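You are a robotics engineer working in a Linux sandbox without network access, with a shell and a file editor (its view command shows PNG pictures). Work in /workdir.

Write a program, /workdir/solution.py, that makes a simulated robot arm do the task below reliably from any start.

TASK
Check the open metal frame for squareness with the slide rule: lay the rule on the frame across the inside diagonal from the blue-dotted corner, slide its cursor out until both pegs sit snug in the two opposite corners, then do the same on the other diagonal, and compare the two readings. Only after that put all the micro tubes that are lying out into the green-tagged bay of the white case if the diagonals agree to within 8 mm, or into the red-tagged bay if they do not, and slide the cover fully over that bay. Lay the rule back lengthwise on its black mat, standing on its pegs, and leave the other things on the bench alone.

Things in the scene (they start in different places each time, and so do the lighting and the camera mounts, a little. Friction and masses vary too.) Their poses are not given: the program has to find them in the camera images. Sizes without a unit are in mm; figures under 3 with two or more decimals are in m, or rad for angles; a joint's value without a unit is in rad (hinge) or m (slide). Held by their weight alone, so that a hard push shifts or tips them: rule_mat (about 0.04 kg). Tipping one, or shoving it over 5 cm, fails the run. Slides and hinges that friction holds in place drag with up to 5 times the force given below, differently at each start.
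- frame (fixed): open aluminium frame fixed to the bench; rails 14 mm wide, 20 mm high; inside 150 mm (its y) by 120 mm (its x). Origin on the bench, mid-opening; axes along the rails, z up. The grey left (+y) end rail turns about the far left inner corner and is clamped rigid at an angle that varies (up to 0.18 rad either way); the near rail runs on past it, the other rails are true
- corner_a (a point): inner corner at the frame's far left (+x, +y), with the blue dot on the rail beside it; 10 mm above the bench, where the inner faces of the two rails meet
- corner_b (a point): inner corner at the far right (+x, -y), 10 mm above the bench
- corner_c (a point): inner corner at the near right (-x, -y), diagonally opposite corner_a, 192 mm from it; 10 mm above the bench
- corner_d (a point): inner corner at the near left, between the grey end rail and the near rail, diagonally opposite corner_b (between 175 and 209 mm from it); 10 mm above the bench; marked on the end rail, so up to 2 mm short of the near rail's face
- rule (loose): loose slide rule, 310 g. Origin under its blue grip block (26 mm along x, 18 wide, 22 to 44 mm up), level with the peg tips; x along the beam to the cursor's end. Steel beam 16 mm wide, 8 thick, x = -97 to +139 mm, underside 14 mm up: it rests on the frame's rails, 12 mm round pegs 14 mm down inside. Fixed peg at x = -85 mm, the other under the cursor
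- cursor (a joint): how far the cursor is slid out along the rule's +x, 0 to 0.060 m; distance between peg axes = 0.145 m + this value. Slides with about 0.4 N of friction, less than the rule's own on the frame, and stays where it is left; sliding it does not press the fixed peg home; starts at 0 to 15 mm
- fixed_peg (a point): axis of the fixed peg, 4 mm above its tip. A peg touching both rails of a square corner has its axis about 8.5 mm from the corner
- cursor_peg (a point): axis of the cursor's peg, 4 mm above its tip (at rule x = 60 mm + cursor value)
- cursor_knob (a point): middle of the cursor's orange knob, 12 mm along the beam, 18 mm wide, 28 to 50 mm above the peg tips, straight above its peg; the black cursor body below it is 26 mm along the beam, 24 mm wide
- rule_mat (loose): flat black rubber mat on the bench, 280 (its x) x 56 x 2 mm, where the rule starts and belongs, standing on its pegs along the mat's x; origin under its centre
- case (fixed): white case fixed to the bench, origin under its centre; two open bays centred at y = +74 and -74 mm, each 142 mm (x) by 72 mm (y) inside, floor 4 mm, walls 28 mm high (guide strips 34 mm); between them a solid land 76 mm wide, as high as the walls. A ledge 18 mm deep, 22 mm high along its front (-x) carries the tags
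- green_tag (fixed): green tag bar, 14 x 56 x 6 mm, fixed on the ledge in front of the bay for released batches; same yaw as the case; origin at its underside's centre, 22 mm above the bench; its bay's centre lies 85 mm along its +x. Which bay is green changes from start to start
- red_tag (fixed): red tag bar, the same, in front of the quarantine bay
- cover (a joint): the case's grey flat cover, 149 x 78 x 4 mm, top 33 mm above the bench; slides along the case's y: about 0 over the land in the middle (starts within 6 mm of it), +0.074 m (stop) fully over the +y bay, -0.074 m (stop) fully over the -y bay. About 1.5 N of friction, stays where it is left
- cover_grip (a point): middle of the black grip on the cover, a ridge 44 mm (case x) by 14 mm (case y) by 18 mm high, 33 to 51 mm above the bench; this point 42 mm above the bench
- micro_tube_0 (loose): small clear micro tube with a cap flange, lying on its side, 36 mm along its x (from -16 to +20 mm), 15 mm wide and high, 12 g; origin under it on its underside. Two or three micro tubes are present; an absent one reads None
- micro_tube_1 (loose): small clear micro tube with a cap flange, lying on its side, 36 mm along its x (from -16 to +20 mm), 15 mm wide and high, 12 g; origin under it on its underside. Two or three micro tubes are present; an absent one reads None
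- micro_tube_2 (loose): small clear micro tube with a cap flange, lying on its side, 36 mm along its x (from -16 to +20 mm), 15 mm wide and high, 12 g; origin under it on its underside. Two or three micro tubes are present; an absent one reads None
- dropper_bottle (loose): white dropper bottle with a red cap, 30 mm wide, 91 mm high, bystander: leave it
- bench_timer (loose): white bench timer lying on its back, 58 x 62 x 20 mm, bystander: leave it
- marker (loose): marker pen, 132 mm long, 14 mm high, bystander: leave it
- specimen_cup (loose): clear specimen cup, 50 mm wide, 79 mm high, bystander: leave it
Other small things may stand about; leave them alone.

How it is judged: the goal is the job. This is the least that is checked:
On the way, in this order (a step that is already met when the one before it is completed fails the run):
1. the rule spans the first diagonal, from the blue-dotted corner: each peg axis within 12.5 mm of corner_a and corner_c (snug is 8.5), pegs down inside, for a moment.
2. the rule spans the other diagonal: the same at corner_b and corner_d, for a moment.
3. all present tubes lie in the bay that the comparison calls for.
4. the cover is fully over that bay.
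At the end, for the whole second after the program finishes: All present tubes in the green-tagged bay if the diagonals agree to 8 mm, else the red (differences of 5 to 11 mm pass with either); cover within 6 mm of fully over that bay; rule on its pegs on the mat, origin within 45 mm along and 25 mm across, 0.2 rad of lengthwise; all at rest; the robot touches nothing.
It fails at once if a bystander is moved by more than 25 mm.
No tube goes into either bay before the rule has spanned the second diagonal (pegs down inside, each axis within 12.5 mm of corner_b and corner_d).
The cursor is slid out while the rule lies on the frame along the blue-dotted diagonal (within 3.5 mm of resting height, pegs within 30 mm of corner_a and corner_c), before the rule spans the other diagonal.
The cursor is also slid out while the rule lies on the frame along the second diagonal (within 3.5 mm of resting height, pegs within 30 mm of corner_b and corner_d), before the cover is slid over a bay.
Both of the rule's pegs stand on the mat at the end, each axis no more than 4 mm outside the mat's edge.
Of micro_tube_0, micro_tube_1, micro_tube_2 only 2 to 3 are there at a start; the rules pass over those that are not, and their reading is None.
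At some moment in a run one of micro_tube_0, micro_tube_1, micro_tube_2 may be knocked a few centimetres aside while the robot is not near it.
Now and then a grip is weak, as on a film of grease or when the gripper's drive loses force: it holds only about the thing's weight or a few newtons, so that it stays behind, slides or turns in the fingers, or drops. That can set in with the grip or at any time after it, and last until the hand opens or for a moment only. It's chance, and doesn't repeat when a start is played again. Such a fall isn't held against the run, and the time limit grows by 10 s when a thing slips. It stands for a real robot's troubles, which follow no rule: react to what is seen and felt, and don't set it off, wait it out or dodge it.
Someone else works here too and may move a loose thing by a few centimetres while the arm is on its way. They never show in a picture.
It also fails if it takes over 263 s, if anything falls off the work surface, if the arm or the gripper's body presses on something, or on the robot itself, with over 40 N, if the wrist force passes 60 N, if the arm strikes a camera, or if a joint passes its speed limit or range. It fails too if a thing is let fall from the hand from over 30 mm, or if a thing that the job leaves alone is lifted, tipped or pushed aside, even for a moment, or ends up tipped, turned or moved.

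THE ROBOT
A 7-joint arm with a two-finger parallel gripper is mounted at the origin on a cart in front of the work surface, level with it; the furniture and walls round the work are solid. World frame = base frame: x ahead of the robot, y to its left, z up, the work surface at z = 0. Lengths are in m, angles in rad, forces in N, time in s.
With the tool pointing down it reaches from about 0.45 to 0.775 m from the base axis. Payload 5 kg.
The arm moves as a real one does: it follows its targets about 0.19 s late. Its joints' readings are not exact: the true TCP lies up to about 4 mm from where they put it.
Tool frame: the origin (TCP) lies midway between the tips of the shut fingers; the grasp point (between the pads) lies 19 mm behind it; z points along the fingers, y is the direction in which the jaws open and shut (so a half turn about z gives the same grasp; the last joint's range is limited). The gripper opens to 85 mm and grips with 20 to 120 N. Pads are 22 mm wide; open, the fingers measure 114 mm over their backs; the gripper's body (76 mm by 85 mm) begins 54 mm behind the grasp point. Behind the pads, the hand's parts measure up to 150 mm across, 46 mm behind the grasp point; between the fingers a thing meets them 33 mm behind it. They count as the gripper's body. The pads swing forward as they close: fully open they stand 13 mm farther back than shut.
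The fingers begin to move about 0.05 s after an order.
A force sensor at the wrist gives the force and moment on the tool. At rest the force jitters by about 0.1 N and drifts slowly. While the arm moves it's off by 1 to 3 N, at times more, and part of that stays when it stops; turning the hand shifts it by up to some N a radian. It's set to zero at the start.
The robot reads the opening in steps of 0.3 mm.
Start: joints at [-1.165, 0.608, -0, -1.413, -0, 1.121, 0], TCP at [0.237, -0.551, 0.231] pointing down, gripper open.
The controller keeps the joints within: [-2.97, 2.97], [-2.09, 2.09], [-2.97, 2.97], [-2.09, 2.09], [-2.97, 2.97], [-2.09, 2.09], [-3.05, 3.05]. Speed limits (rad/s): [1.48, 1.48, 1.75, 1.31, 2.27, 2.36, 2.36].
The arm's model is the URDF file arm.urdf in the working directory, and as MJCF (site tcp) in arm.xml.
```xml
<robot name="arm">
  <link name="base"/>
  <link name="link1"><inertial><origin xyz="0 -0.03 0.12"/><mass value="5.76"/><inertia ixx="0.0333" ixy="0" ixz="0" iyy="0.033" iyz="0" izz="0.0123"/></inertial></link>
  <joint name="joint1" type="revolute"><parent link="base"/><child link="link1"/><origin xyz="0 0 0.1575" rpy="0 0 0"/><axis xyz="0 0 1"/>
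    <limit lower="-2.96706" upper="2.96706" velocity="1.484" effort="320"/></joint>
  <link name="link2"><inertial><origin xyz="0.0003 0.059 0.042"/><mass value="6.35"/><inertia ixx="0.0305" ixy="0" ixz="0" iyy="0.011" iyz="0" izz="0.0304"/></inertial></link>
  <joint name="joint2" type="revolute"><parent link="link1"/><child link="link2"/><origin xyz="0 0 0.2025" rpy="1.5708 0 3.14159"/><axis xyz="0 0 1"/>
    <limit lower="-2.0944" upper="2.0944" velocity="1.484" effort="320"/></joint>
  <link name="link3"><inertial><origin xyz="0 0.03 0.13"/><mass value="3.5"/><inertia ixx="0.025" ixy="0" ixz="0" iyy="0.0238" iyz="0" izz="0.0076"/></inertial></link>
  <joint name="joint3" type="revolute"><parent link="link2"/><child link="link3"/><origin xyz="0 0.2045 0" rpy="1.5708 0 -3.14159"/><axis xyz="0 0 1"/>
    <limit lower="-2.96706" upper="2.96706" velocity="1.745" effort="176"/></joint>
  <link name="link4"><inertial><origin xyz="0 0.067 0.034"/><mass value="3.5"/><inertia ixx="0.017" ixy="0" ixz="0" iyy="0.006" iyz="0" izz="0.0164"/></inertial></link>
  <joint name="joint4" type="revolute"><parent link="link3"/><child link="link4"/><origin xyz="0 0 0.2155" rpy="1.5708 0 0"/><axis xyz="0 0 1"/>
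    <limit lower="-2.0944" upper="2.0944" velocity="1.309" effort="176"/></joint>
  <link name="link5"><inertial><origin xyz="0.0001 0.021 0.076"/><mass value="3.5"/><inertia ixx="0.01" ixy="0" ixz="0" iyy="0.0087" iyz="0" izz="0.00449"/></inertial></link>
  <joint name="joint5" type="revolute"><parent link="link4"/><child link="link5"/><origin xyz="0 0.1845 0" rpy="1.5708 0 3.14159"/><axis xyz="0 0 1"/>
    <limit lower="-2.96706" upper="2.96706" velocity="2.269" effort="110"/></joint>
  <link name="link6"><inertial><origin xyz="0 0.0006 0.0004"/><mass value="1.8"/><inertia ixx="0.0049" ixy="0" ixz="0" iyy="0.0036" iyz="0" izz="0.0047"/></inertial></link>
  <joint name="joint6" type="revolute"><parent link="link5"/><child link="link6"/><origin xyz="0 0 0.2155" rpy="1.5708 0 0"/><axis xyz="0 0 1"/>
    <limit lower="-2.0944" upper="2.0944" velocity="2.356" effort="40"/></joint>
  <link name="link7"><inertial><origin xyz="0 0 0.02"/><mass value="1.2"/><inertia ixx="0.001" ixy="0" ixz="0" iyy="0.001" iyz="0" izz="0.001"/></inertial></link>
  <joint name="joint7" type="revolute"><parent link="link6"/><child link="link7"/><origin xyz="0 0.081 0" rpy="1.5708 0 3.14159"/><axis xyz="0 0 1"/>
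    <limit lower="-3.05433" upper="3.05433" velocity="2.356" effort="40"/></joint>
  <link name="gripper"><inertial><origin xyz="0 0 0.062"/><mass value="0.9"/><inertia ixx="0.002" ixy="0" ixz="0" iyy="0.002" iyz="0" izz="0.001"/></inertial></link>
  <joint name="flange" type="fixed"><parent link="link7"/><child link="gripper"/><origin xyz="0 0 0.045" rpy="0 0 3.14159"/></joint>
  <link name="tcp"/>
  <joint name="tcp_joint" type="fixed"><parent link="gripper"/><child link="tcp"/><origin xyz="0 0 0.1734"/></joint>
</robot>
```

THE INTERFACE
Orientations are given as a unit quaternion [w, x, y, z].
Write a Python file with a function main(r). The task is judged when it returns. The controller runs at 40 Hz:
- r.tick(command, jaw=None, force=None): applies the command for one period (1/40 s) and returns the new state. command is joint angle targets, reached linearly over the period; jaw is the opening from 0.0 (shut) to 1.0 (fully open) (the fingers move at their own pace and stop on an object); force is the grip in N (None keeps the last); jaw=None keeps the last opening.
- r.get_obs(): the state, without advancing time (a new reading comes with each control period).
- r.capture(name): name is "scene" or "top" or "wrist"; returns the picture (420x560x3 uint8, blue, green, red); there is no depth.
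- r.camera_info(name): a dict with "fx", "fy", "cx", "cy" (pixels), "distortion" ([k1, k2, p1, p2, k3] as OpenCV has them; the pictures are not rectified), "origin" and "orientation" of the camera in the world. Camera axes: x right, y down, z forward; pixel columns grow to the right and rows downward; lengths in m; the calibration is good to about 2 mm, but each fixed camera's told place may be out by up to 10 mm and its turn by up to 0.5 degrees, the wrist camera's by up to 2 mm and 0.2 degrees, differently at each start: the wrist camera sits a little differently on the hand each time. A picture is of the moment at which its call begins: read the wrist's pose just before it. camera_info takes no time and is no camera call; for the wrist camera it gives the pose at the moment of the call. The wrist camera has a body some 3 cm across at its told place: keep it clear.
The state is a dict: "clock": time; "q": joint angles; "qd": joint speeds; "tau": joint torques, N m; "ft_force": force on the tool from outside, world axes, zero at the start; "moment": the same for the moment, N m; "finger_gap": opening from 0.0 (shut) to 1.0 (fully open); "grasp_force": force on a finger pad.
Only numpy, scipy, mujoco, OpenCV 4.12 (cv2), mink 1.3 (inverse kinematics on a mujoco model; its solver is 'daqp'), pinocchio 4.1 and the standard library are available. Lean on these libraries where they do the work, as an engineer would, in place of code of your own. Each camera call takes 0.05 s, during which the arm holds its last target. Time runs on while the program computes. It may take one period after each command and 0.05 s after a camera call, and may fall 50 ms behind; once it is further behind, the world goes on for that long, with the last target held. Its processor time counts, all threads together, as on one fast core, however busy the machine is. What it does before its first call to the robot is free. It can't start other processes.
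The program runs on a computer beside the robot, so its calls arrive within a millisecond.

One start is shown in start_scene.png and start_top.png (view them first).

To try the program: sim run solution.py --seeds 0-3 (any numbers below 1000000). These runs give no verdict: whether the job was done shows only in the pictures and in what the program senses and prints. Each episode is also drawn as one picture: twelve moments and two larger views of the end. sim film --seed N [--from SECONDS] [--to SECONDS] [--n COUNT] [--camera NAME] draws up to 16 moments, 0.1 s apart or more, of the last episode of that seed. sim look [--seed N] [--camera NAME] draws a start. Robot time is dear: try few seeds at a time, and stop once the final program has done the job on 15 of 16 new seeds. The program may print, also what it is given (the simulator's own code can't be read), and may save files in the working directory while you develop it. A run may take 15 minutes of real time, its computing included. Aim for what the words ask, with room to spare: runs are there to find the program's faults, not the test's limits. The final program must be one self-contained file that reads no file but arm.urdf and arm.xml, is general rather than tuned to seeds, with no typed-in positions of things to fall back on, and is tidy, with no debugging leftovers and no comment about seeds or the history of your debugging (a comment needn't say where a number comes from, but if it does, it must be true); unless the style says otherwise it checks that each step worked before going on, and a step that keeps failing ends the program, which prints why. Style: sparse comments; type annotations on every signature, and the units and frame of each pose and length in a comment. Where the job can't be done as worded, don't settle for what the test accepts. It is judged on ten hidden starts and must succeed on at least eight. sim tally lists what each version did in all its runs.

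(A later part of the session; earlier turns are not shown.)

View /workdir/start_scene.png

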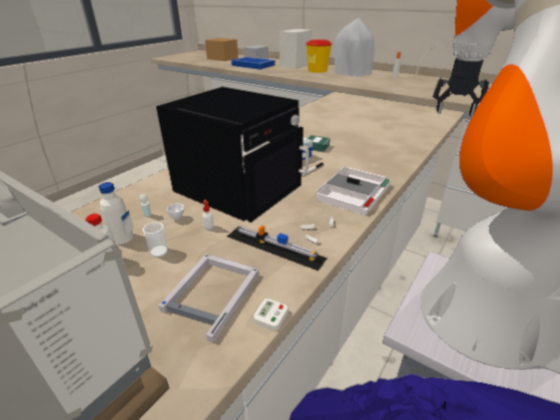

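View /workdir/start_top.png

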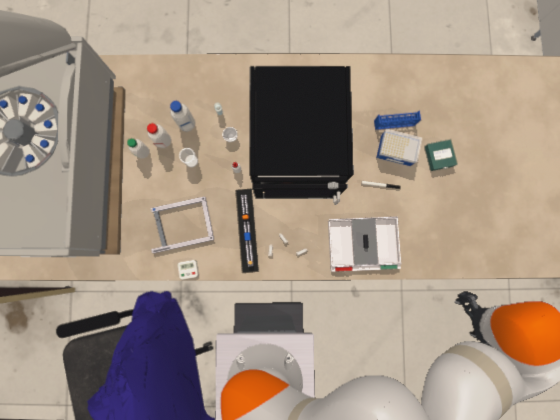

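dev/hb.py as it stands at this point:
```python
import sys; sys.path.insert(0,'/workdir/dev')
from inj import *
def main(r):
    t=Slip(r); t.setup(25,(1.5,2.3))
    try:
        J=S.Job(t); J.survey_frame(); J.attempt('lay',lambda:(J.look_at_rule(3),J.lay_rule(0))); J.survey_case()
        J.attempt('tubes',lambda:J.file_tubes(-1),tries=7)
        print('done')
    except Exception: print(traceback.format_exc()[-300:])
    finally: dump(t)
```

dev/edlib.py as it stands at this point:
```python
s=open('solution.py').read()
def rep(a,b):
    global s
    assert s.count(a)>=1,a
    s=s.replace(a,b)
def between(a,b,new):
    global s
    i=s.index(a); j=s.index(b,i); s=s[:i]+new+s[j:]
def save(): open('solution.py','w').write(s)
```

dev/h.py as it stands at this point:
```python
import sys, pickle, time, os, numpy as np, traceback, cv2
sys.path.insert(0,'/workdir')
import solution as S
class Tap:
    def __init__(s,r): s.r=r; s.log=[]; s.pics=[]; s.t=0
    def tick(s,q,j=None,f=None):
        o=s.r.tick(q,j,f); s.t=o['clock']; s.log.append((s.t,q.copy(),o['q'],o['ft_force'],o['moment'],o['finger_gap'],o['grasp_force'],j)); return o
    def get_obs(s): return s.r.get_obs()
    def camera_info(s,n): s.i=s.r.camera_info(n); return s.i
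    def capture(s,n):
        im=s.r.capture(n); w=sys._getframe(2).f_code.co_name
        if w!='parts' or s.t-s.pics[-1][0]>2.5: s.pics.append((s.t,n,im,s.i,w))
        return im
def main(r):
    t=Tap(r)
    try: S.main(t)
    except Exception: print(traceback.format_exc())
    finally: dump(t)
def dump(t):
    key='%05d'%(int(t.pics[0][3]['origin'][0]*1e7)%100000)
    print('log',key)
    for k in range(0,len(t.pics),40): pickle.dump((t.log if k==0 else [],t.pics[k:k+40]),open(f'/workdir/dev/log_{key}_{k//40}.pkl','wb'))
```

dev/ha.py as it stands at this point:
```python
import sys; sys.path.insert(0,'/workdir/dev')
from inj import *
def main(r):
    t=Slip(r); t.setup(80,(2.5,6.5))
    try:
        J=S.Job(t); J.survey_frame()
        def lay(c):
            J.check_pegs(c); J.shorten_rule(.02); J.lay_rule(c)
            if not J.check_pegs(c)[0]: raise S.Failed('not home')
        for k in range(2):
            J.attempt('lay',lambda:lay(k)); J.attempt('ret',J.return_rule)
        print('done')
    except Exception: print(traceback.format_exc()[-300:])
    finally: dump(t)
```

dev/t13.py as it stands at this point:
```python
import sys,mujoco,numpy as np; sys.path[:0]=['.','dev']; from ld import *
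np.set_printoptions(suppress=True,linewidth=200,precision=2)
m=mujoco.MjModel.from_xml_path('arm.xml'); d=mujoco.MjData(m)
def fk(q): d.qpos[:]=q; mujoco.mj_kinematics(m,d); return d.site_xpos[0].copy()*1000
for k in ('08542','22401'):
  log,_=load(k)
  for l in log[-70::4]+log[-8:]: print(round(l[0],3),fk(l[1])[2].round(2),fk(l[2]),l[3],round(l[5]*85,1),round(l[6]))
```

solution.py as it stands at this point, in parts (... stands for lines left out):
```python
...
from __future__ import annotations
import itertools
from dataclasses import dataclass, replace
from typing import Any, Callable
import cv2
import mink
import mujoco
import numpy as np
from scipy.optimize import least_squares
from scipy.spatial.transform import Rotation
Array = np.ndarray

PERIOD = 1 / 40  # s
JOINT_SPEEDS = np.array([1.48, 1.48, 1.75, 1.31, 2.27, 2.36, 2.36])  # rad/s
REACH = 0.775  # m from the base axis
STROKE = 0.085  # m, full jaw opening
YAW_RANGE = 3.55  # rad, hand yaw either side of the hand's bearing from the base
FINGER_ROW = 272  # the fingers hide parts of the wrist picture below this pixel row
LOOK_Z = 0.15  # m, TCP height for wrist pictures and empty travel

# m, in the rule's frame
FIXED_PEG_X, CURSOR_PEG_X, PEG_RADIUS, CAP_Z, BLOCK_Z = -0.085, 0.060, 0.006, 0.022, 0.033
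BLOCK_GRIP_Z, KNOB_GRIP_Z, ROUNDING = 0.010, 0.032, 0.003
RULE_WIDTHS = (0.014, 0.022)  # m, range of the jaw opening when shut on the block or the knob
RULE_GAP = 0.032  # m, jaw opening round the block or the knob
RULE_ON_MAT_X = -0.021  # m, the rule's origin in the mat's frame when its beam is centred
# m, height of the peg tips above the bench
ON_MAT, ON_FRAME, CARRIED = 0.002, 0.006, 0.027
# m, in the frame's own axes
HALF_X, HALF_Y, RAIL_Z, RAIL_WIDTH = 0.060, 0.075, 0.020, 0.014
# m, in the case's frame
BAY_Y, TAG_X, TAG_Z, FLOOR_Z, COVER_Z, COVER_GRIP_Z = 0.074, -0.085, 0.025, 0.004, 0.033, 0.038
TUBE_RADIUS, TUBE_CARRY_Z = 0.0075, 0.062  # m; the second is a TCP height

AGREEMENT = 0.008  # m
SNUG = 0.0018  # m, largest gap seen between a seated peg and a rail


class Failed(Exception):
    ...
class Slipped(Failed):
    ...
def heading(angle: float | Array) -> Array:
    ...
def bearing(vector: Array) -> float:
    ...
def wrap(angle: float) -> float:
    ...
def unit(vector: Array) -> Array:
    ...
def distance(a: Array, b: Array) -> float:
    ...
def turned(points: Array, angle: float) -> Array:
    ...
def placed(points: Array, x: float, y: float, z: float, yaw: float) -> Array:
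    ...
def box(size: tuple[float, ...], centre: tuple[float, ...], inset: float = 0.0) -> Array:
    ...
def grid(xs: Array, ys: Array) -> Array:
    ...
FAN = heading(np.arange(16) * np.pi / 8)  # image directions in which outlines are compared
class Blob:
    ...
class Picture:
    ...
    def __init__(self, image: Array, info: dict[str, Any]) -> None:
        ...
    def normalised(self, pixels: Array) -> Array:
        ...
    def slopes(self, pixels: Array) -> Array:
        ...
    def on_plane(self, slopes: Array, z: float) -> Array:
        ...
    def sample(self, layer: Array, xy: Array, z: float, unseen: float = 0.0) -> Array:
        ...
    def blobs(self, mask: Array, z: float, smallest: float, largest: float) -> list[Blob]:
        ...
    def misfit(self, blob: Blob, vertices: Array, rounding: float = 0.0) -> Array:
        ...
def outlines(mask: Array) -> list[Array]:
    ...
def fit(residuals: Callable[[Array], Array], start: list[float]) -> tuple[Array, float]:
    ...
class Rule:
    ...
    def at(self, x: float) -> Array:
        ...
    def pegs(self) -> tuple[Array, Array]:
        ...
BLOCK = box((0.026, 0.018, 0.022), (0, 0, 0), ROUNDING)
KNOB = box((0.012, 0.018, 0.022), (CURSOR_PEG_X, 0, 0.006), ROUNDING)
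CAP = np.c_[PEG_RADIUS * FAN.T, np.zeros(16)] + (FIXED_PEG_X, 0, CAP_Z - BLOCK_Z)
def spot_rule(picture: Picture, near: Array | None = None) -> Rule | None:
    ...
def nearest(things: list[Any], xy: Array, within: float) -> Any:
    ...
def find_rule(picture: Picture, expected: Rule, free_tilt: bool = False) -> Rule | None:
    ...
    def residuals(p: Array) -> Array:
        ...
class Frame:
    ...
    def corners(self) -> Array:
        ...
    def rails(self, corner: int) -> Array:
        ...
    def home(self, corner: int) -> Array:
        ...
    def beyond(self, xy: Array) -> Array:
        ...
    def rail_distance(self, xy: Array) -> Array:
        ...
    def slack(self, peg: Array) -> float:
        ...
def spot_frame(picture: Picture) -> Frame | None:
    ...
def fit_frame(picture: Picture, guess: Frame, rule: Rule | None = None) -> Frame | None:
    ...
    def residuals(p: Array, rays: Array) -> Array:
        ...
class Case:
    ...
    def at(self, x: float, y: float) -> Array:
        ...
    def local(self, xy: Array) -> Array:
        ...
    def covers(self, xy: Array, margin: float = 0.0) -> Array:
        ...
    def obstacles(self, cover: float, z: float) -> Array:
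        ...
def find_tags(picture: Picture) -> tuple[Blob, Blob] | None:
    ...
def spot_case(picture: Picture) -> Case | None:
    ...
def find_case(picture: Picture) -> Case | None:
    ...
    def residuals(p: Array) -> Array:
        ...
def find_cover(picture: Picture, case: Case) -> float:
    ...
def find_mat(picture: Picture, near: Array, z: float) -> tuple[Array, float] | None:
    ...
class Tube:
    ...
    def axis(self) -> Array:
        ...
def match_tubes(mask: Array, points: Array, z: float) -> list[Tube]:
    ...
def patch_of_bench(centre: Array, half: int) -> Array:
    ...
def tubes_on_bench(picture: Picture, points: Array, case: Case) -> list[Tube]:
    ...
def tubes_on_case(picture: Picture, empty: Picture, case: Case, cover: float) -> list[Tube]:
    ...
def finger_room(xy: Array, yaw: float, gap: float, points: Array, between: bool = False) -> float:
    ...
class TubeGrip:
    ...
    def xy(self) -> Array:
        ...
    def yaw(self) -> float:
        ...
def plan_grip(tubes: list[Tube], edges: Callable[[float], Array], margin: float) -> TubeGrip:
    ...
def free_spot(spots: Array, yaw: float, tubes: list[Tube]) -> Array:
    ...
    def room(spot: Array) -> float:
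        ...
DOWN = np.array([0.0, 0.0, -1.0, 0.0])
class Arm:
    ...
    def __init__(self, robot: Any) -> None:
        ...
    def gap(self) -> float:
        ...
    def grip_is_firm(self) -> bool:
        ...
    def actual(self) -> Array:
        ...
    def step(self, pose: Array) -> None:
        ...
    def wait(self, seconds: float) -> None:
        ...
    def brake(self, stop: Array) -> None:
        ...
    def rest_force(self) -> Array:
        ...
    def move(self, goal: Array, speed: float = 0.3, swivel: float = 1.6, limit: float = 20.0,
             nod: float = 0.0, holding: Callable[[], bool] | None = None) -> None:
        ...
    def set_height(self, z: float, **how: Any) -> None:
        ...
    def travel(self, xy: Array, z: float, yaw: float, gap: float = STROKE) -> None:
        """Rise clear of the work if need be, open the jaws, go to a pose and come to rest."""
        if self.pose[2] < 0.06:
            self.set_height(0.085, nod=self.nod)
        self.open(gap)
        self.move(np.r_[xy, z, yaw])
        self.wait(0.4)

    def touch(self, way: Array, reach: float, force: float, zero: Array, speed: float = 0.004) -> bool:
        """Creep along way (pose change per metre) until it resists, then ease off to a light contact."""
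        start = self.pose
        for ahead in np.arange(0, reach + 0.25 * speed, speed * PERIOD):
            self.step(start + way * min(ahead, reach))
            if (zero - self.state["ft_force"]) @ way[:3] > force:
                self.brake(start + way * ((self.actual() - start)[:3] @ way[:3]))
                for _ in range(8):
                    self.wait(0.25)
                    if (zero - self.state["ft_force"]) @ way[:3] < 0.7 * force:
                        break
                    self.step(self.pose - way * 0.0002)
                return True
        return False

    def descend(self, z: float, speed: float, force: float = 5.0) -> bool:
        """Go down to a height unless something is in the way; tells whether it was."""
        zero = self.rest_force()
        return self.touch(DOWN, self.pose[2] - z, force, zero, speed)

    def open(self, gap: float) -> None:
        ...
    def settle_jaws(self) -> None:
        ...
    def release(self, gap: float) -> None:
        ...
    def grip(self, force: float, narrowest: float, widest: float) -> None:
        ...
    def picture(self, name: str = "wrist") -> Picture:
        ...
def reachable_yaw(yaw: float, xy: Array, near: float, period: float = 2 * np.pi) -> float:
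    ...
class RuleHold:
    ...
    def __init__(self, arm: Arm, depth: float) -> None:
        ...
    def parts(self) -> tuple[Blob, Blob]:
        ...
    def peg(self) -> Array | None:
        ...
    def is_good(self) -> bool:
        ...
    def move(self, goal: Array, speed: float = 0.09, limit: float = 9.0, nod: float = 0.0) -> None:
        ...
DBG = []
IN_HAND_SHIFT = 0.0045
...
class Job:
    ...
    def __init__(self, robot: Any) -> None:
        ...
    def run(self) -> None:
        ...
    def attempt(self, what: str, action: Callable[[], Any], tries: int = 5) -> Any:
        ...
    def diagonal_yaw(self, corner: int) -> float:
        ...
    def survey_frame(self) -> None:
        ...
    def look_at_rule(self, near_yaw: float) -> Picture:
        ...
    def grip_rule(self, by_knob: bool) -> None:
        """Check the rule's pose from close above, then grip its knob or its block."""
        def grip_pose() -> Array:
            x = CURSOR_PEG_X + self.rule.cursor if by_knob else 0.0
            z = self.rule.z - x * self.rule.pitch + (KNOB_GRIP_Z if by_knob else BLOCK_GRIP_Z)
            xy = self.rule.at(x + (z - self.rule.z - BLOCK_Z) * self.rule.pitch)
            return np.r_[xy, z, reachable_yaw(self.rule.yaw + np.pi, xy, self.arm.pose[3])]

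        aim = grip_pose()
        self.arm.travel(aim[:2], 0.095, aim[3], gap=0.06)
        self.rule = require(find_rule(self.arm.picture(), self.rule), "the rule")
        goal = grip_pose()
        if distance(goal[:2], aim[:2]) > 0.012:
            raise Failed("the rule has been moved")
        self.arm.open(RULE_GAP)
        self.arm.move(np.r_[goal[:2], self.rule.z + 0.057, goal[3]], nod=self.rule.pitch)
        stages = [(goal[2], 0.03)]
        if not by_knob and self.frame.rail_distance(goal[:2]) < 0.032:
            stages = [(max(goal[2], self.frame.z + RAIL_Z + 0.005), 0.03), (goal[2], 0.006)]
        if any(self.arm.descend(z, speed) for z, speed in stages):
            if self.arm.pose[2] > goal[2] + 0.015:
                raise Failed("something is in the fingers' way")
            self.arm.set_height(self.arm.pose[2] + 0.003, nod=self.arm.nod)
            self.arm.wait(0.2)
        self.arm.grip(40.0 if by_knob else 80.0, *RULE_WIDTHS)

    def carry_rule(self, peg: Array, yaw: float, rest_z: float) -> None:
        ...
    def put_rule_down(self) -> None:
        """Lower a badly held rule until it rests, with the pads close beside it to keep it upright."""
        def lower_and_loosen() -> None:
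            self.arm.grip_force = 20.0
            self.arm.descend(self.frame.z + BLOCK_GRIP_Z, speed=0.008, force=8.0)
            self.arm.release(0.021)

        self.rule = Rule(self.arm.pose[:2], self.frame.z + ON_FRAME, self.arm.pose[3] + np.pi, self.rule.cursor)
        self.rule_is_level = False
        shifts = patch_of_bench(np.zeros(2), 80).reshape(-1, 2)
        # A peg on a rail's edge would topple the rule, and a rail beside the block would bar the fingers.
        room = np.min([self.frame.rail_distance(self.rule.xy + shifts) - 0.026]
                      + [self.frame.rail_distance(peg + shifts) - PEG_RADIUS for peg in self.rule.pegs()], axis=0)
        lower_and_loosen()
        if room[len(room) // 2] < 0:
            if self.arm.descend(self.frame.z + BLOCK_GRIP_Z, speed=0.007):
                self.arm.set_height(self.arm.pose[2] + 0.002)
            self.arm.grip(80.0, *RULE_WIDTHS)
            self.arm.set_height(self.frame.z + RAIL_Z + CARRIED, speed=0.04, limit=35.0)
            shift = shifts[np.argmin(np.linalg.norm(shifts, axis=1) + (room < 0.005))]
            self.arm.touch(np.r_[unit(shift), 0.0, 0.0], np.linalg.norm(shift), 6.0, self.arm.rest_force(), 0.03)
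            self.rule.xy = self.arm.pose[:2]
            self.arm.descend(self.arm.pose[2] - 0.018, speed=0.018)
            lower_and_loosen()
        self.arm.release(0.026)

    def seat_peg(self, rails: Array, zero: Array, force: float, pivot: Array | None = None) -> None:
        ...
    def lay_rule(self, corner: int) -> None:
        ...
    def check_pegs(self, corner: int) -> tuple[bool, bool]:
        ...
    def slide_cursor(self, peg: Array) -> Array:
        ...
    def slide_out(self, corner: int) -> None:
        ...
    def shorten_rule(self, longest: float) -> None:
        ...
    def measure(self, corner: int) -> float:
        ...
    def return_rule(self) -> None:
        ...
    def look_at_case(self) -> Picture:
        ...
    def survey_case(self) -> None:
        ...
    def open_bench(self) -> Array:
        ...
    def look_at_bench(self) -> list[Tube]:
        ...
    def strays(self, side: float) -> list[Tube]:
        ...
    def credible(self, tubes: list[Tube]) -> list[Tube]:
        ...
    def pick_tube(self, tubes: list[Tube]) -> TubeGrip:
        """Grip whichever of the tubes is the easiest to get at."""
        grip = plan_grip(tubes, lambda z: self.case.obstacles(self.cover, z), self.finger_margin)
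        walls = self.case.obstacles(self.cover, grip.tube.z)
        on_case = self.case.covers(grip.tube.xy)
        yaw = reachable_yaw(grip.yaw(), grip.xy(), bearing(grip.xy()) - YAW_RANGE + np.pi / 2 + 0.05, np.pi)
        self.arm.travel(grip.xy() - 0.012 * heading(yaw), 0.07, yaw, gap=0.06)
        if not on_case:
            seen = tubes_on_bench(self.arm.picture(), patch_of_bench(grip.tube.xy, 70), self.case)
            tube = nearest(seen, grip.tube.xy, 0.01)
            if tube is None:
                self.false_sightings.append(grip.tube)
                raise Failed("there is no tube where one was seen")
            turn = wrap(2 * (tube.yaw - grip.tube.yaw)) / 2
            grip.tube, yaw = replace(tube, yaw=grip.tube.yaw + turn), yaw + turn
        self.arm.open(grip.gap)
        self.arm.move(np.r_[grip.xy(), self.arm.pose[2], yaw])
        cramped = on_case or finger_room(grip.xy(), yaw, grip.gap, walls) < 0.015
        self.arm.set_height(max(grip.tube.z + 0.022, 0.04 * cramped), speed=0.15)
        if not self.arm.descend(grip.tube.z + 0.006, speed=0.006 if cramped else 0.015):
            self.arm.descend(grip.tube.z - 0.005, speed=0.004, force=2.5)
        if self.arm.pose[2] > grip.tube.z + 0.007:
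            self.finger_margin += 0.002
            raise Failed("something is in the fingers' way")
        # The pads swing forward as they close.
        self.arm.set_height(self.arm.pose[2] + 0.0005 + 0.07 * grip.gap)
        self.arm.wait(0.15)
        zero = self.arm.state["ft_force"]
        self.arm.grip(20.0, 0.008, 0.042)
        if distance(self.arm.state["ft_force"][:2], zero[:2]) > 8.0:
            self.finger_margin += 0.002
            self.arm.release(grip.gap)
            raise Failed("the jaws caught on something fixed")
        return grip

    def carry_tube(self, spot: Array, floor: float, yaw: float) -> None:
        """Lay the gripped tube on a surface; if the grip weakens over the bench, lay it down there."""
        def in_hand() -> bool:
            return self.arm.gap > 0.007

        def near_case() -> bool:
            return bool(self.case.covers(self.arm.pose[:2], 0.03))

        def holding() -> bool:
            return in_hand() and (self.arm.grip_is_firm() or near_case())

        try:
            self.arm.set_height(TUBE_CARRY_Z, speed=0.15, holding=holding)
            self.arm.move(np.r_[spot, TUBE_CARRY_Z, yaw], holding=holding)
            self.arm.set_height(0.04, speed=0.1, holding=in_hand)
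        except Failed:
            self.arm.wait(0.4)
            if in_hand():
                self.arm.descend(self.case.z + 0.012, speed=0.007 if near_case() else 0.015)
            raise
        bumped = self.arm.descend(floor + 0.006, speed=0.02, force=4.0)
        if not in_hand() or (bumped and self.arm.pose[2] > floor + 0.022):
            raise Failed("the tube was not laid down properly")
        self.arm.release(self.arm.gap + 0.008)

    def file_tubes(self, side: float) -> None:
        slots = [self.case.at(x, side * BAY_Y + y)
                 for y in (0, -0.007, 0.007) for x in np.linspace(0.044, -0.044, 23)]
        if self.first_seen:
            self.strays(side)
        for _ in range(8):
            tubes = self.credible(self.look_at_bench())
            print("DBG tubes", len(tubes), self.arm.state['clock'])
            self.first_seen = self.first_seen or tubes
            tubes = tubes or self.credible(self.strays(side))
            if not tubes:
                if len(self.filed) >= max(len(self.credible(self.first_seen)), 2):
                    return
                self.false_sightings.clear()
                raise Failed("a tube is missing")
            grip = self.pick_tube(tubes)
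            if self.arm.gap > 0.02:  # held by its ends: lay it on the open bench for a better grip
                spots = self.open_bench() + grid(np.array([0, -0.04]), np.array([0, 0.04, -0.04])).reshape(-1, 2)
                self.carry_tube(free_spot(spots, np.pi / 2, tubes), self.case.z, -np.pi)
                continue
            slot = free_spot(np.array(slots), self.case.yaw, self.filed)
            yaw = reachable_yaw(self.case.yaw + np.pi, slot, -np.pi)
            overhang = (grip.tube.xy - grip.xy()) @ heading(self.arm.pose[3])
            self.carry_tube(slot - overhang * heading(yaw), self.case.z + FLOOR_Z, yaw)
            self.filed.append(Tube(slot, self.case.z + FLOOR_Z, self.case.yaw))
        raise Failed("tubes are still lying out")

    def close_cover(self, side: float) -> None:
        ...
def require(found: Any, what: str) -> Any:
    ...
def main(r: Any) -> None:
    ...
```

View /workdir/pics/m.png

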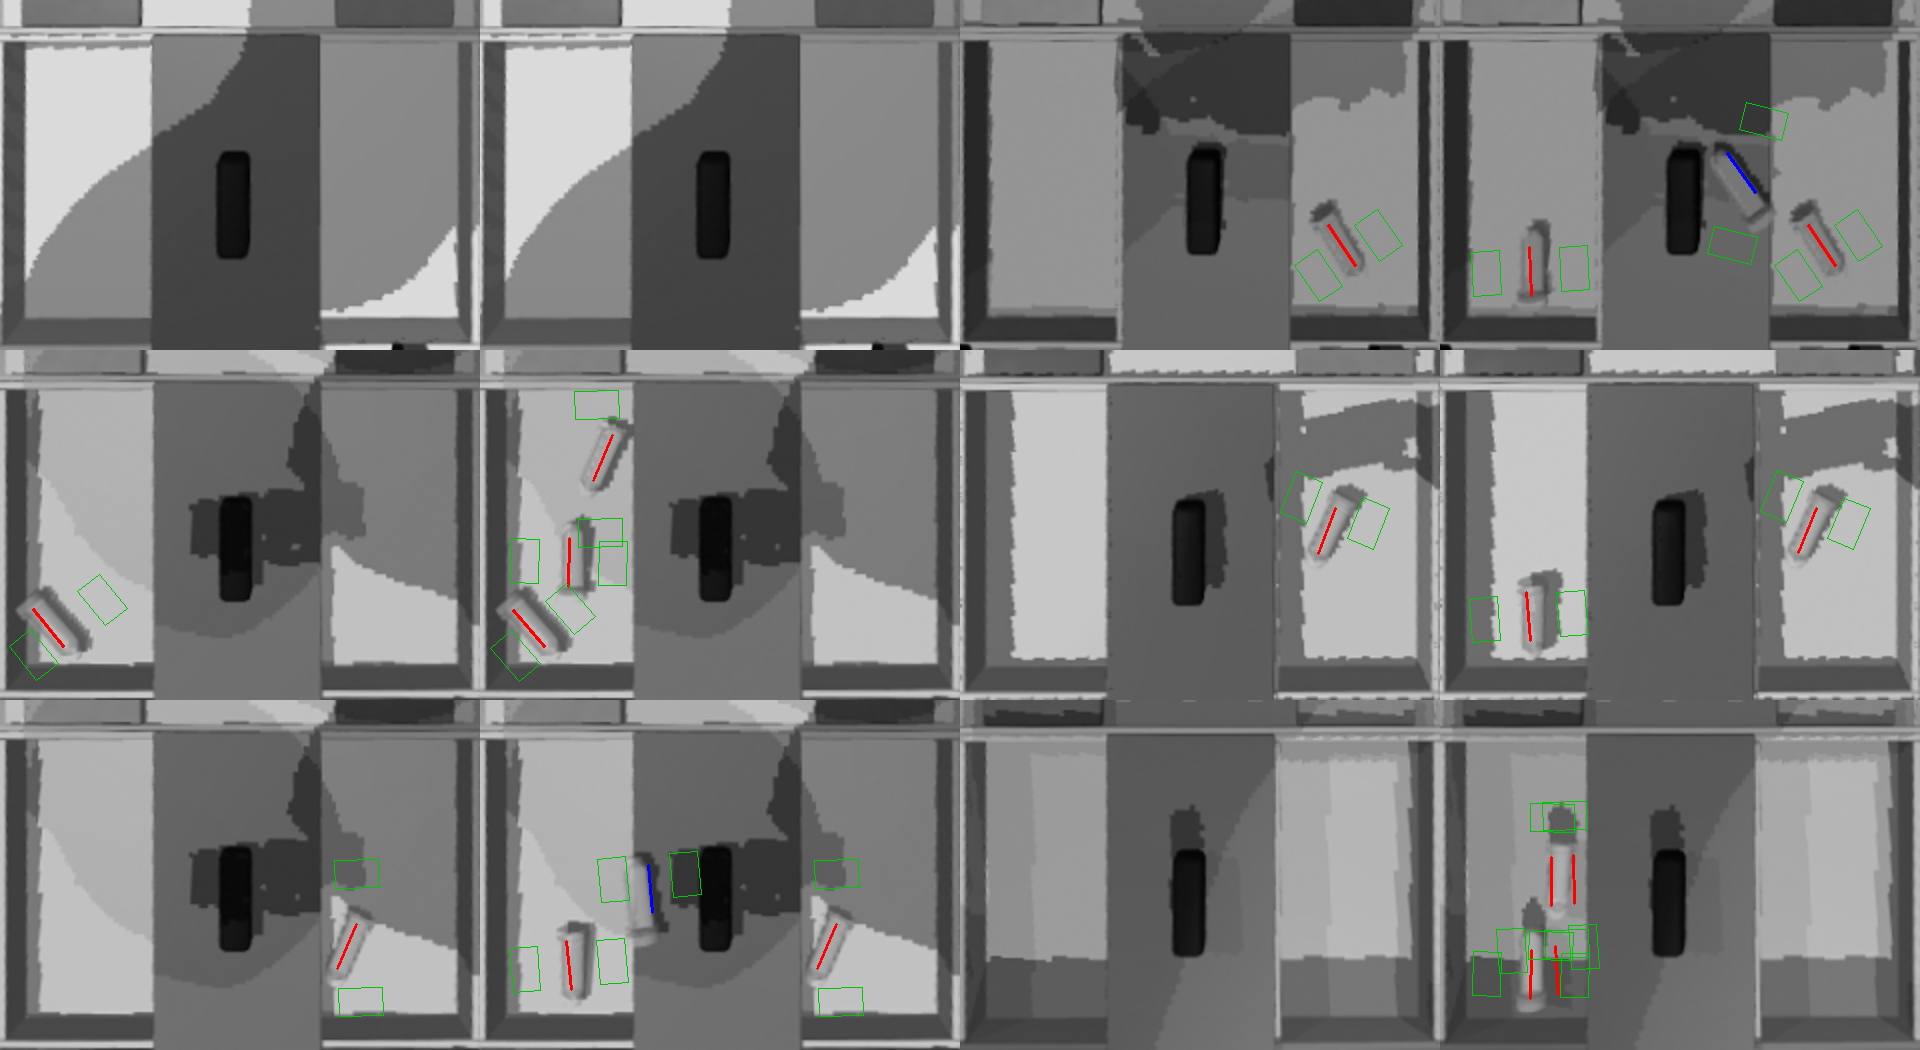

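```bash
cd /workdir; mv dev/log_* dev/old; sed -i 's/t.setup(25/t.setup(20/' dev/hb.py; sed -i 's/J.shorten_rule(.02)/J.shorten_rule(.02 if c==0 else .005)/' dev/ha.py
sim run dev/hb.py --seeds 24,26,27,30 | grep -v drawn | sed 's/np.float64//g'; sim run dev/ha.py --seeds 20,31 | grep -v -e drawn -e "DBG [01]"
```

```text
seed 24: stopped at 48.07 s: the force at the wrist passed 60 N (48.07 s, 0.07 s of it while the program computed)
  peaks (forces smoothed over 0.04 s; joint_speed as a share of its limit): {'wrist_N': 60.7, 'joint_speed': 0.68}; upsets: ['micro_tube_0 was moved 35 mm at 1.8 s', 'micro_tube_1 knocked at 28.8 s']
  printed:
    DBG trim [-0.76 -0.81] skew 0.155 z -1.3
    DBG hold [0.35 0.51] -0.0 0.0
    DBG tubes 3 34.9
    INJ at 45.0 (+1.8) dur 0.25 hide False
    log 22401
seed 26: ran (104.04 s, 0.09 s of it while the program computed)
  peaks (forces smoothed over 0.04 s; joint_speed as a share of its limit): {'wrist_N': 15.83, 'joint_speed': 0.72}; upsets: ['micro_tube_1 knocked at 64.8 s']
  printed:
    DBG trim [2.47 0.51] skew 0.12 z 0.8
    DBG hold [0.38 0.45] -0.0 0.0
    DBG tubes 2 35.275
    INJ at 45.1 (+1.7) dur 0.25 hide False
    at 46 s, trying to tubes: the grip slipped
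    DBG case []
    DBG tubes 2 50.25
    DBG tubes 1 65.825
    INJ at 80.4 (+1.7) dur 0.25 hide False
    at 81 s, trying to tubes: the grip slipped
    DBG case [([5.0, -100.0], (0.004))]
    DBG tubes 1 85.475
    DBG tubes 0 100.6
    DBG case [([44.0, -75.0], (0.004)), ([5.0, -100.0], (0.004))]
    done
    log 08542
seed 27: ran (101.25 s, 0.3 s of it while the program computed)
  peaks (forces smoothed over 0.04 s; joint_speed as a share of its limit): {'wrist_N': 18.67, 'joint_speed': 0.69}; upsets: ['micro_tube_0 was moved 32 mm at 1.7 s']
  printed:
    DBG trim [0.58 2.67] skew 0.109 z -0.8
    DBG hold [0.35 0.39] -0.0 0.0
    DBG tubes 3 35.65
    INJ at 44.6 (+2.1) dur 0.25 hide False
    at 45 s, trying to tubes: the grip slipped
    DBG case [([42.0, -76.0], (0.003))]
    DBG tubes 2 49.6083
    DBG tubes 1 66.2583
    INJ at 75.5 (+2.3) dur 0.25 hide False
    at 76 s, trying to tubes: the grip slipped
    DBG case [([-43.0, -27.0], (0.032)), ([42.0, -76.0], (0.003)), ([-3.0, -75.0], (0.003))]
    DBG tubes 0 80.5833
    DBG case [([-43.0, -27.0], (0.032)), ([42.0, -76.0], (0.003)), ([-3.0, -75.0], (0.003))]
    DBG tubes 0 97.7583
    DBG case [([42.0, -76.0], (0.003)), ([-49.0, -72.0], (0.003)), ([-3.0, -75.0], (0.003))]
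    done
    log 56023
seed 30: ran (104.74 s, 0.19 s of it while the program computed)
  peaks (forces smoothed over 0.04 s; joint_speed as a share of its limit): {'wrist_N': 15.45, 'joint_speed': 0.7}
  printed:
    DBG trim [1.53 0.7 ] skew 0.141 z -0.6
    DBG hold [0.28 0.38] -0.0 0.0
    DBG tubes 2 34.925
    INJ at 44.0 (+2.0) dur 0.25 hide False
    at 45 s, trying to tubes: the grip slipped
    DBG case [([-3.0, 59.0], (0.003))]
    DBG tubes 1 49.275
    DBG tubes 0 65.0
    DBG case [([-3.0, 59.0], (0.003)), ([44.0, -76.0], (0.003))]
    INJ at 80.3 (+1.5) dur 0.25 hide False
    at 81 s, trying to tubes: the grip slipped
    DBG case [([44.0, -76.0], (0.003))]
    DBG tubes 1 85.2417
    DBG tubes 0 101.2667
    DBG case [([45.0, -76.0], (0.003)), ([2.0, -75.0], (0.003))]
    done
    log 94073
4 run
seed 20: ran (226.06 s, 0.38 s of it while the program computed)
  peaks (forces smoothed over 0.04 s; joint_speed as a share of its limit): {'wrist_N': 23.59, 'joint_speed': 0.69}; upsets: ['micro_tube_0 was moved 26 mm at 1.7 s']
  printed:
    DBG trim [1.09 0.96] skew -0.175 z 0.8
    INJ at 16.6 (+4.3) dur 99.0 hide False
    DBG hold [0.28 0.3 ] 0.0 0.0
    at 30 s, trying to lay: the grip slipped
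    DBG hold [0.36 0.34] -0.002 -0.012
    INJ at 67.8 (+5.3) dur 0.15 hide True
    DBG hold [0.89 0.33] 0.0 0.0
    at 82 s, trying to ret: the hand ran into something
    INJ at 99.7 (+3.5) dur 0.15 hide False
    DBG hold [23.53  8.52] 0.0 0.0
    at 102 s, trying to ret: the grip slipped
    DBG hold [0.07 0.15] -0.045 -0.006
    DBG mat -0.0205 0.0005 -0.002 -6.254231195419987e-07 2.0995715885415683e-06
    INJ at 136.3 (+4.6) dur 99.0 hide False
    DBG hold [0.21 0.2 ] 0.0 0.0
    at 150 s, trying to lay: the grip slipped
    DBG hold [0.42 0.55] -0.005 -0.024
    INJ at 190.4 (+4.0) dur 0.15 hide False
    DBG hold [9.55 2.91] 0.0 0.0
    at 205 s, trying to ret: the grip slipped
    DBG hold [0.22 0.13] -0.015 -0.027
    DBG mat -0.0201 0.0002 0.0 -9.215880741162113e-07 1.5222331930047671e-06
    done
    log 21434
seed 31: ran (182.27 s, 0.4 s of it while the program computed)
  peaks (forces smoothed over 0.04 s; joint_speed as a share of its limit): {'wrist_N': 27.76, 'joint_speed': 0.68}; upsets: ['micro_tube_0 was moved 18 mm at 1.7 s', 'micro_tube_2 knocked at 34.4 s']
  printed:
    DBG trim [-0.13  3.14] skew 0.119 z -0.1
    INJ at 18.1 (+5.7) dur 99.0 hide False
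    DBG hold [0.01 0.25] 0.0 0.0
    at 15 s, trying to lay: the grip slipped
    DBG hold [0.49 0.36] 0.005 0.015
    INJ at 56.5 (+5.2) dur 0.15 hide True
    DBG hold [0.3  0.54] 0.0 0.0
    at 71 s, trying to ret: the hand ran into something
    DBG hold [0.28 0.3 ] 0.029 0.006
    DBG mat -0.0195 0.0004 -0.0 -2.1111180505251252e-07 1.0797095523878642e-06
    INJ at 100.0 (+3.2) dur 99.0 hide False
    DBG hold [0.45 0.18] 0.0 0.0
    at 112 s, trying to lay: the grip slipped
    DBG hold [0.3  0.25] 0.01 -0.009
    INJ at 148.9 (+4.4) dur 99.0 hide False
    DBG hold [0.29 0.49] 0.0 0.0
    at 162 s, trying to ret: the grip slipped
    DBG hold [0.27 0.21] 0.011 0.006
    DBG mat -0.0201 0.0004 -0.002 -1.359514063482392e-07 1.2593686555466383e-06
    done
    log 84800
2 run
```

```bash
cd /workdir; sed -i "s/for k in (.*/for k in ('22401',):/; s/log\[-70::4\]+log\[-8:\]/log[-150::5]+log[-8:]/" dev/t13.py; python dev/t13.py; sim film --seed 24 --from 44.6 --to 48 --n 8 --camera wrist
```

```text
44.325 56.01 [ 423.12 -116.89   56.2 ] [ 0.16  0.37 -1.77] 14.7 1
44.45 56.01 [ 422.92 -116.83   55.55] [-0.03  0.34  0.21] 13.9 26
44.575 56.01 [ 422.97 -116.84   55.86] [-0.32  0.25 -0.08] 13.9 26
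44.7 56.01 [ 422.97 -116.84   55.97] [-0.41  0.22 -0.03] 13.9 26
44.825 56.01 [ 422.96 -116.84   56.  ] [-0.32  0.25 -0.  ] 13.9 26
44.95 56.01 [ 422.96 -116.84   56.01] [-0.42  0.11  0.07] 13.9 26
45.075 56.01 [ 422.96 -116.84   56.01] [-0.35  0.13  0.02] 13.9 26
45.2 54.51 [ 423.   -116.85   55.95] [-0.5  -0.06  0.35] 17.5 0
45.325 52.64 [ 422.98 -116.85   55.03] [-0.67 -0.16  0.25] 17.5 0
45.45 50.76 [ 422.97 -116.85   53.45] [-0.44 -0.72  0.36] 1.1 0
45.575 48.89 [ 422.97 -116.85   51.65] [-0.01  0.16 -0.21] 0.0 0
45.7 47.01 [ 422.97 -116.85   49.8 ] [-0.4  -0.36 -0.16] 0.0 0
45.825 45.14 [ 422.97 -116.84   47.93] [-0.23 -0.03 -0.13] 0.0 0
45.95 43.26 [ 422.97 -116.84   46.06] [-0.51 -0.16  0.45] 0.0 0
46.075 41.39 [ 422.97 -116.85   44.19] [-0.47 -0.05 -0.09] 0.0 0
46.2 39.51 [ 422.97 -116.84   42.31] [-0.57  0.06 -0.72] 0.0 0
46.325 37.64 [ 422.97 -116.84   40.44] [ 0.02 -0.08 -0.11] 0.0 0
46.45 35.76 [ 422.97 -116.85   38.56] [-0.29  0.6   0.15] 0.0 0
46.575 33.89 [ 422.97 -116.85   36.69] [-0.76  0.27  0.03] 0.0 0
46.7 32.01 [ 422.97 -116.85   34.81] [-0.18  0.17 -0.19] 0.0 0
46.825 30.14 [ 422.97 -116.85   32.93] [-0.68 -0.01  0.24] 0.0 0
46.95 28.26 [ 422.97 -116.84   31.06] [-0.23 -0.41  0.2 ] 0.0 0
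47.075 26.39 [ 422.97 -116.84   29.19] [ 0.49 -0.3  -0.34] 0.0 0
47.2 24.51 [ 422.97 -116.84   27.31] [-0.03 -0.29 -0.2 ] 0.0 0
47.325 22.64 [ 422.97 -116.85   25.44] [-0.22 -0.06  0.32] 0.0 0
47.45 20.76 [ 422.97 -116.84   23.56] [-0.23  0.21 -0.39] 0.0 0
47.575 18.89 [ 422.97 -116.84   21.68] [-0.03  0.06 -0.67] 0.0 0
47.7 17.01 [ 422.97 -116.85   19.81] [-0.41  0.44 -0.44] 0.0 0
47.825 15.14 [ 422.97 -116.84   17.93] [ 0.05 -0.25 -0.33] 0.0 0
47.95 13.26 [ 422.96 -116.84   16.06] [-0.35 -0.27 -0.31] 0.0 0
47.875 14.39 [ 422.97 -116.84   17.18] [-0.3  -0.62 -0.04] 0.0 0
47.9 14.01 [ 422.97 -116.85   16.81] [-0.24 -0.67 -0.25] 0.0 0
47.925 13.64 [ 422.97 -116.85   16.43] [ 0.05 -0.3  -0.3 ] 0.0 0
47.95 13.26 [ 422.96 -116.84   16.06] [-0.35 -0.27 -0.31] 0.0 0
47.975 12.89 [ 422.97 -116.85   15.69] [-0.01 -0.18  0.1 ] 0.0 0
48.0 12.51 [ 423.   -116.85   15.37] [-4.16  2.32 34.33] 0.0 17
48.025 18.22 [ 423.07 -116.84   15.2 ] [-8.57  3.59 57.2 ] 0.0 29
48.05 18.22 [ 423.12 -116.83   15.07] [-11.71   4.78  75.32] 0.0 38
picture: /workdir/pics/part_3_24.png
```

```bash
cd /workdir; cat > dev/ed12.py <<'E'
from edlib import *
rep("LOOK_Z = 0.15","CREEP = 0.008  # m/s, slow enough that a rigid contact stays well within the wrist's limit\nLOOK_Z = 0.15")
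rep("0.033, 0.038","0.033, 0.040")
rep("""zero: Array, speed: float = 0.004) -> bool:""","""zero: Array, speed: float = 0.004,
              holding: Callable[[], bool] | None = None) -> bool:""")
rep("""            self.step(start + way * min(ahead, reach))
""","""            self.step(start + way * min(ahead, reach))
            if holding is not None and not holding():
                self.brake(self.actual())
                raise Slipped("the grip slipped")
""")
between("    def descend","    def open",'''    def descend(self, z: float, speed: float = CREEP, force: float = 5.0,
                holding: Callable[[], bool] | None = None) -> bool:
        """Go down to a height unless something is in the way; tells whether it was."""
        zero = self.rest_force()
        return self.touch(DOWN, self.pose[2] - z, force, zero, speed, holding)

''')
rep("BLOCK_GRIP_Z, speed=0.008, force=8.0)","BLOCK_GRIP_Z, force=8.0)")
rep("BLOCK_GRIP_Z, speed=0.007)","BLOCK_GRIP_Z)")
rep("(goal[2], 0.006)]","(goal[2], CREEP)]")
rep("grip.tube.z + 0.022, 0.04 * cramped","grip.tube.z + 0.02, 0.04 * cramped")
rep("grip.tube.z + 0.006, speed=0.006 if cramped else 0.015)","grip.tube.z + 0.005)")
between("        try:\n            self.arm.set_height(TUBE_CARRY_Z","    def file_tubes",'''        def lower(z: float) -> None:
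            if not self.arm.descend(z + 0.02, 0.02, 4.0, in_hand):
                self.arm.descend(z + 0.006, CREEP, 4.0, in_hand)

        try:
            self.arm.set_height(TUBE_CARRY_Z, speed=0.15, holding=holding)
            self.arm.move(np.r_[spot, TUBE_CARRY_Z, yaw], holding=holding)
            self.arm.set_height(0.04, speed=0.1, holding=in_hand)
        except Failed:
            self.arm.wait(0.4)
            if in_hand() and near_case():
                self.arm.descend(self.case.z + FLOOR_Z + 0.006, holding=in_hand)
            elif in_hand():
                lower(self.case.z + ON_MAT)
            raise
        lower(floor)
        if self.arm.pose[2] > floor + 0.022:
            raise Failed("the tube met something on its way down")
        self.arm.release(self.arm.gap + 0.008)

''')
save()
E
python dev/ed12.py; grep -n "DBG" solution.py | wc -l; mv dev/log_* dev/old; sim run dev/hb.py --seeds 24 | grep -v drawn | sed 's/np.float64//g'; sim run dev/h.py --seeds 40-47 | grep -v -e drawn -e "DBG hold" -e "DBG tubes" | sed 's/np.float64//g'
```

```text
10
seed 24: ran (194.95 s, 1.93 s of it while the program computed)
  peaks (forces smoothed over 0.04 s; joint_speed as a share of its limit): {'wrist_N': 20.21, 'joint_speed': 0.7}; upsets: ['micro_tube_0 was moved 35 mm at 1.8 s', 'micro_tube_1 knocked at 28.8 s']
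  printed:
    DBG trim [-0.76 -0.81] skew 0.155 z -1.3
    DBG hold [0.35 0.51] -0.0 0.0
    DBG tubes 3 34.9
    INJ at 45.6 (+1.8) dur 0.25 hide False
    at 47 s, trying to tubes: the grip slipped
    DBG case [([31.0, 78.0], (0.003))]
    DBG tubes 2 50.7667
    DBG tubes 1 69.4167
    INJ at 80.1 (+2.1) dur 0.25 hide False
    at 81 s, trying to tubes: the grip slipped
    DBG case [([-1.0, 30.0], (0.032)), ([31.0, 78.0], (0.003)), ([46.0, -75.0], (0.003))]
    DBG tubes 0 85.325
    DBG case [([-1.0, 30.0], (0.032)), ([31.0, 78.0], (0.003)), ([46.0, -75.0], (0.003))]
    DBG tubes 0 106.2333
    DBG case [([-1.0, 30.0], (0.032)), ([2.0, -76.0], (0.003)), ([46.0, -75.0], (0.003))]
    INJ at 118.0 (+1.7) dur 0.25 hide False
    at 119 s, trying to tubes: the grip slipped
    DBG case [([10.0, 43.0], (0.032)), ([2.0, -76.0], (0.003)), ([46.0, -75.0], (0.003)), ([-18.0, 44.0], (0.003))]
    DBG tubes 1 123.25
    DBG tubes 0 140.9
    DBG case [([10.0, 43.0], (0.032)), ([2.0, -76.0], (0.003)), ([-47.0, -75.0], (0.003)), ([46.0, -75.0], (0.003)), ([-18.0, 44.0], (0.003))]
    at 150 s, trying to tubes: the jaws closed to an unexpected 0.0 mm
    DBG case [([10.0, 43.0], (0.032)), ([2.0, -76.0], (0.003)), ([-47.0, -75.0], (0.003)), ([46.0, -75.0], (0.003)), ([-17.0, 44.0], (0.003))]
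    DBG tubes 0 154.7833
    DBG case [([-11.0, 43.0], (0.032)), ([29.0, 43.0], (0.032)), ([2.0, -76.0], (0.003)), ([-47.0, -75.0], (0.003)), ([46.0, -75.0], (0.003))]
    at 164 s, trying to tubes: the jaws closed to an unexpected 0.0 mm
    DBG case [([10.0, 43.0], (0.032)), ([2.0, -76.0], (0.003)), ([-47.0, -75.0], (0.003)), ([46.0, -75.0], (0.003)), ([-17.0, 44.0], (0.003))]
    DBG tubes 0 168.9083
    DBG case [([10.0, 43.0], (0.032)), ([2.0, -76.0], (0.003)), ([-47.0, -75.0], (0.003)), ([46.0, -75.0], (0.003)), ([-18.0, 44.0], (0.003))]
    at 178 s, trying to tubes: the jaws closed to an unexpected 0.0 mm
    DBG case [([-2.0, 43.0], (0.032)), ([36.0, 43.0], (0.032)), ([2.0, -76.0], (0.003)), ([-47.0, -75.0], (0.003)), ([46.0, -75.0], (0.003))]
    DBG tubes 0 182.7833
    DBG case [([-11.0, 43.0], (0.032)), ([30.0, 43.0], (0.032)), ([2.0, -76.0], (0.003)), ([-47.0, -75.0], (0.003)), ([46.0, -75.0], (0.003))]
    at 192 s, trying to tubes: the jaws closed to an unexpected 0.0 mm
     "/workdir/dev/hb.py", line 7, in main
        J.attempt('tubes',lambda:J.file_tubes(-1),tries=7)
        ~~~~~~~~~^^^^^^^^^^^^^^^^^^^^^^^^^^^^^^^^^^^^^^^^^
      File "/workdir/solution.py", line 797, in attempt
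        raise Failed(f"could not {what} in {tries} tries")
    solution.Failed: could not tubes in 7 tries
    
    log 22401
1 run
seed 40: ran (185.92 s, 0.3 s of it while the program computed)
  peaks (forces smoothed over 0.04 s; joint_speed as a share of its limit): {'wrist_N': 20.56, 'joint_speed': 0.71}; upsets: ['micro_tube_1 knocked at 18.2 s']
  printed:
    DBG trim [ 1.56 -0.56] skew 0.06 z -1.7
    DBG 0 [-0.07, 20.79] 5.5 3.58 30.51
    DBG 0 [0.54, 0.16] 6.2 29.78 30.52
    DBG 1 [0.36, 26.86] 5.6 0.94 35.64
    DBG 1 [0.74, -0.09] 5.3 35.88 35.72
    the rule reads 174.8 and 180.9 mm: green bay
    DBG case [([-47.0, -70.0], (0.002)), ([-2.0, -72.0], (0.002)), ([38.0, -72.0], (0.002))]
    DBG cover -0.0725
    DBG mat -0.0203 -0.0 -0.002 -1.5584599656888733e-08 2.23289085852187e-06
    done
    log 46354
seed 41: ran (216.61 s, 0.33 s of it while the program computed)
  peaks (forces smoothed over 0.04 s; joint_speed as a share of its limit): {'wrist_N': 27.57, 'joint_speed': 0.69}; upsets: ['micro_tube_0 was moved 15 mm at 1.7 s']
  printed:
    DBG trim [0.26 1.23] skew -0.033 z 0.8
    DBG 0 [-0.23, 12.55] 6.0 14.42 30.08
    DBG 0 [0.22, -0.04] 6.1 30.04 30.07
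    at 65 s, trying to measure the other diagonal: the grip slipped
    DBG 1 [0.08, 21.22] 5.7 0.65 26.97
    DBG 1 [0.61, -0.2] 5.6 26.77 26.98
    the rule reads 175.0 and 171.8 mm: green bay
    at 131 s, trying to file the tubes: the grip slipped
    DBG case [([47.0, -76.0], (0.004))]
    DBG case [([45.0, -76.0], (0.004)), ([-43.0, -75.0], (0.004)), ([2.0, -75.0], (0.004))]
    DBG cover -0.073
    DBG mat -0.02 0.0004 -0.003 -1.0320261513642527e-06 2.736700086192576e-06
    done
    log 30589
seed 42: ran (184.22 s, 0.38 s of it while the program computed)
  peaks (forces smoothed over 0.04 s; joint_speed as a share of its limit): {'wrist_N': 23.63, 'joint_speed': 0.69}; upsets: ['micro_tube_0 knocked at 32.1 s']
  printed:
    DBG trim [0.68 0.33] skew -0.1 z 0.7
    DBG 0 [-0.22, 16.78] 5.6 8.58 29.75
    DBG 0 [0.06, 0.38] 6.1 29.49 29.75
    DBG 1 [0.07, 17.05] 5.4 0.66 21.29
    DBG 1 [0.58, -0.33] 5.1 20.87 20.95
    the rule reads 174.5 and 165.9 mm: red bay
    DBG case [([46.0, -75.0], (0.003)), ([5.0, -74.0], (0.003)), ([-47.0, -75.0], (0.003))]
    DBG cover -0.073
    DBG mat -0.0206 0.0004 -0.002 5.039873131380813e-07 3.4391017310254663e-07
    done
    log 90411
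seed 43: ran (161.8 s, 0.17 s of it while the program computed)
  peaks (forces smoothed over 0.04 s; joint_speed as a share of its limit): {'wrist_N': 18.58, 'joint_speed': 0.68}; upsets: ['micro_tube_1 knocked at 30.8 s']
  printed:
    DBG trim [-0.87  1.25] skew 0.088 z -0.2
    DBG 0 [0.02, 20.31] 6.0 4.75 30.64
    DBG 0 [0.49, 0.16] 6.5 30.09 30.65
    DBG 1 [0.12, 27.86] 6.1 1.01 38.21
    DBG 1 [0.59, 0.35] 6.2 37.4 38.13
    the rule reads 175.1 and 182.4 mm: green bay
    DBG case [([-2.0, 74.0], (0.003)), ([39.0, 74.0], (0.003))]
    DBG cover 0.0745
    DBG mat -0.0208 0.0004 -0.001 -1.506407826805311e-07 2.301364041683262e-06
    done
    log 86476
seed 44: ran (181.05 s, 0.15 s of it while the program computed)
  peaks (forces smoothed over 0.04 s; joint_speed as a share of its limit): {'wrist_N': 19.62, 'joint_speed': 0.68}; upsets: ['micro_tube_2 knocked at 39.0 s']
  printed:
    DBG trim [ 1.65 -0.04] skew 0.063 z 0.9
    DBG 0 [-0.04, 14.34] 5.6 12.43 30.52
    DBG 0 [0.12, 0.22] 6.4 30.43 30.53
    at 64 s, trying to measure the other diagonal: the grip slipped
    DBG 1 [0.08, 26.95] 5.3 0.72 35.72
    DBG 1 [0.42, -0.25] 5.6 35.68 35.6
    the rule reads 175.4 and 180.7 mm: green bay
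    DBG case [([1.0, 75.0], (0.004)), ([41.0, 74.0], (0.004))]
    DBG cover 0.075
    DBG mat -0.0203 0.0003 -0.002 -2.1648515680140472e-07 2.708623002846371e-06
    done
    log 89685
seed 45: ran (215.72 s, 0.37 s of it while the program computed)
  peaks (forces smoothed over 0.04 s; joint_speed as a share of its limit): {'wrist_N': 15.58, 'joint_speed': 0.69}; upsets: ['micro_tube_0 knocked at 41.8 s']
  printed:
    DBG trim [2.02 1.34] skew -0.031 z -0.9
    DBG 0 [-0.1, 13.86] 5.8 12.62 30.09
    DBG 0 [0.12, 0.15] 6.1 30.12 30.1
    DBG 1 [0.07, 21.08] 5.7 0.77 27.2
    DBG 1 [0.39, 0.08] 5.9 26.87 27.32
    the rule reads 175.1 and 171.9 mm: green bay
    at 150 s, trying to file the tubes: the grip slipped
    DBG case [([1.0, 75.0], (0.002)), ([45.0, 75.0], (0.002))]
    DBG case [([-44.0, 75.0], (0.002)), ([-0.0, 75.0], (0.002)), ([45.0, 75.0], (0.002))]
    DBG cover 0.0745
    DBG mat -0.0205 0.0004 -0.002 -5.629580372511857e-07 1.3061498856218572e-06
    done
    log 58710
seed 46: ran (161.64 s, 0.19 s of it while the program computed)
  peaks (forces smoothed over 0.04 s; joint_speed as a share of its limit): {'wrist_N': 22.16, 'joint_speed': 0.68}; upsets: ['micro_tube_2 knocked at 55.8 s']
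  printed:
    DBG trim [-0.77  0.63] skew -0.095 z -0.1
    DBG 0 [0.08, 22.01] 5.7 1.39 29.77
    DBG 0 [0.64, 0.14] 6.5 29.18 29.77
    DBG 1 [0.15, 17.13] 5.6 0.95 21.28
    DBG 1 [0.69, -0.06] 5.6 21.14 21.32
    the rule reads 174.2 and 166.1 mm: red bay
    DBG case [([-0.0, -73.0], (0.004)), ([42.0, -74.0], (0.004))]
    DBG cover -0.0725
    DBG mat -0.0208 0.0002 -0.001 1.638499678183125e-07 8.392114411995694e-07
    done
    log 29094
seed 47: ran (154.63 s, 0.13 s of it while the program computed)
  peaks (forces smoothed over 0.04 s; joint_speed as a share of its limit): {'wrist_N': 22.09, 'joint_speed': 0.68}; upsets: ['micro_tube_0 knocked at 52.2 s']
  printed:
    DBG trim [0.34 1.42] skew -0.126 z -1.5
    DBG 0 [0.18, 19.51] 5.6 4.69 29.61
    DBG 0 [0.64, -0.01] 5.9 29.52 29.61
    DBG 1 [0.06, 14.76] 4.7 0.96 18.85
    DBG 1 [0.58, -0.23] 5.2 18.36 18.68
    the rule reads 174.5 and 163.4 mm: red bay
    DBG case [([-2.0, -73.0], (0.001)), ([45.0, -73.0], (0.001))]
    DBG cover -0.073
    DBG mat -0.0202 0.0008 -0.001 -1.186481616213027e-06 2.707176151936097e-06
    done
    log 23484
8 run
```

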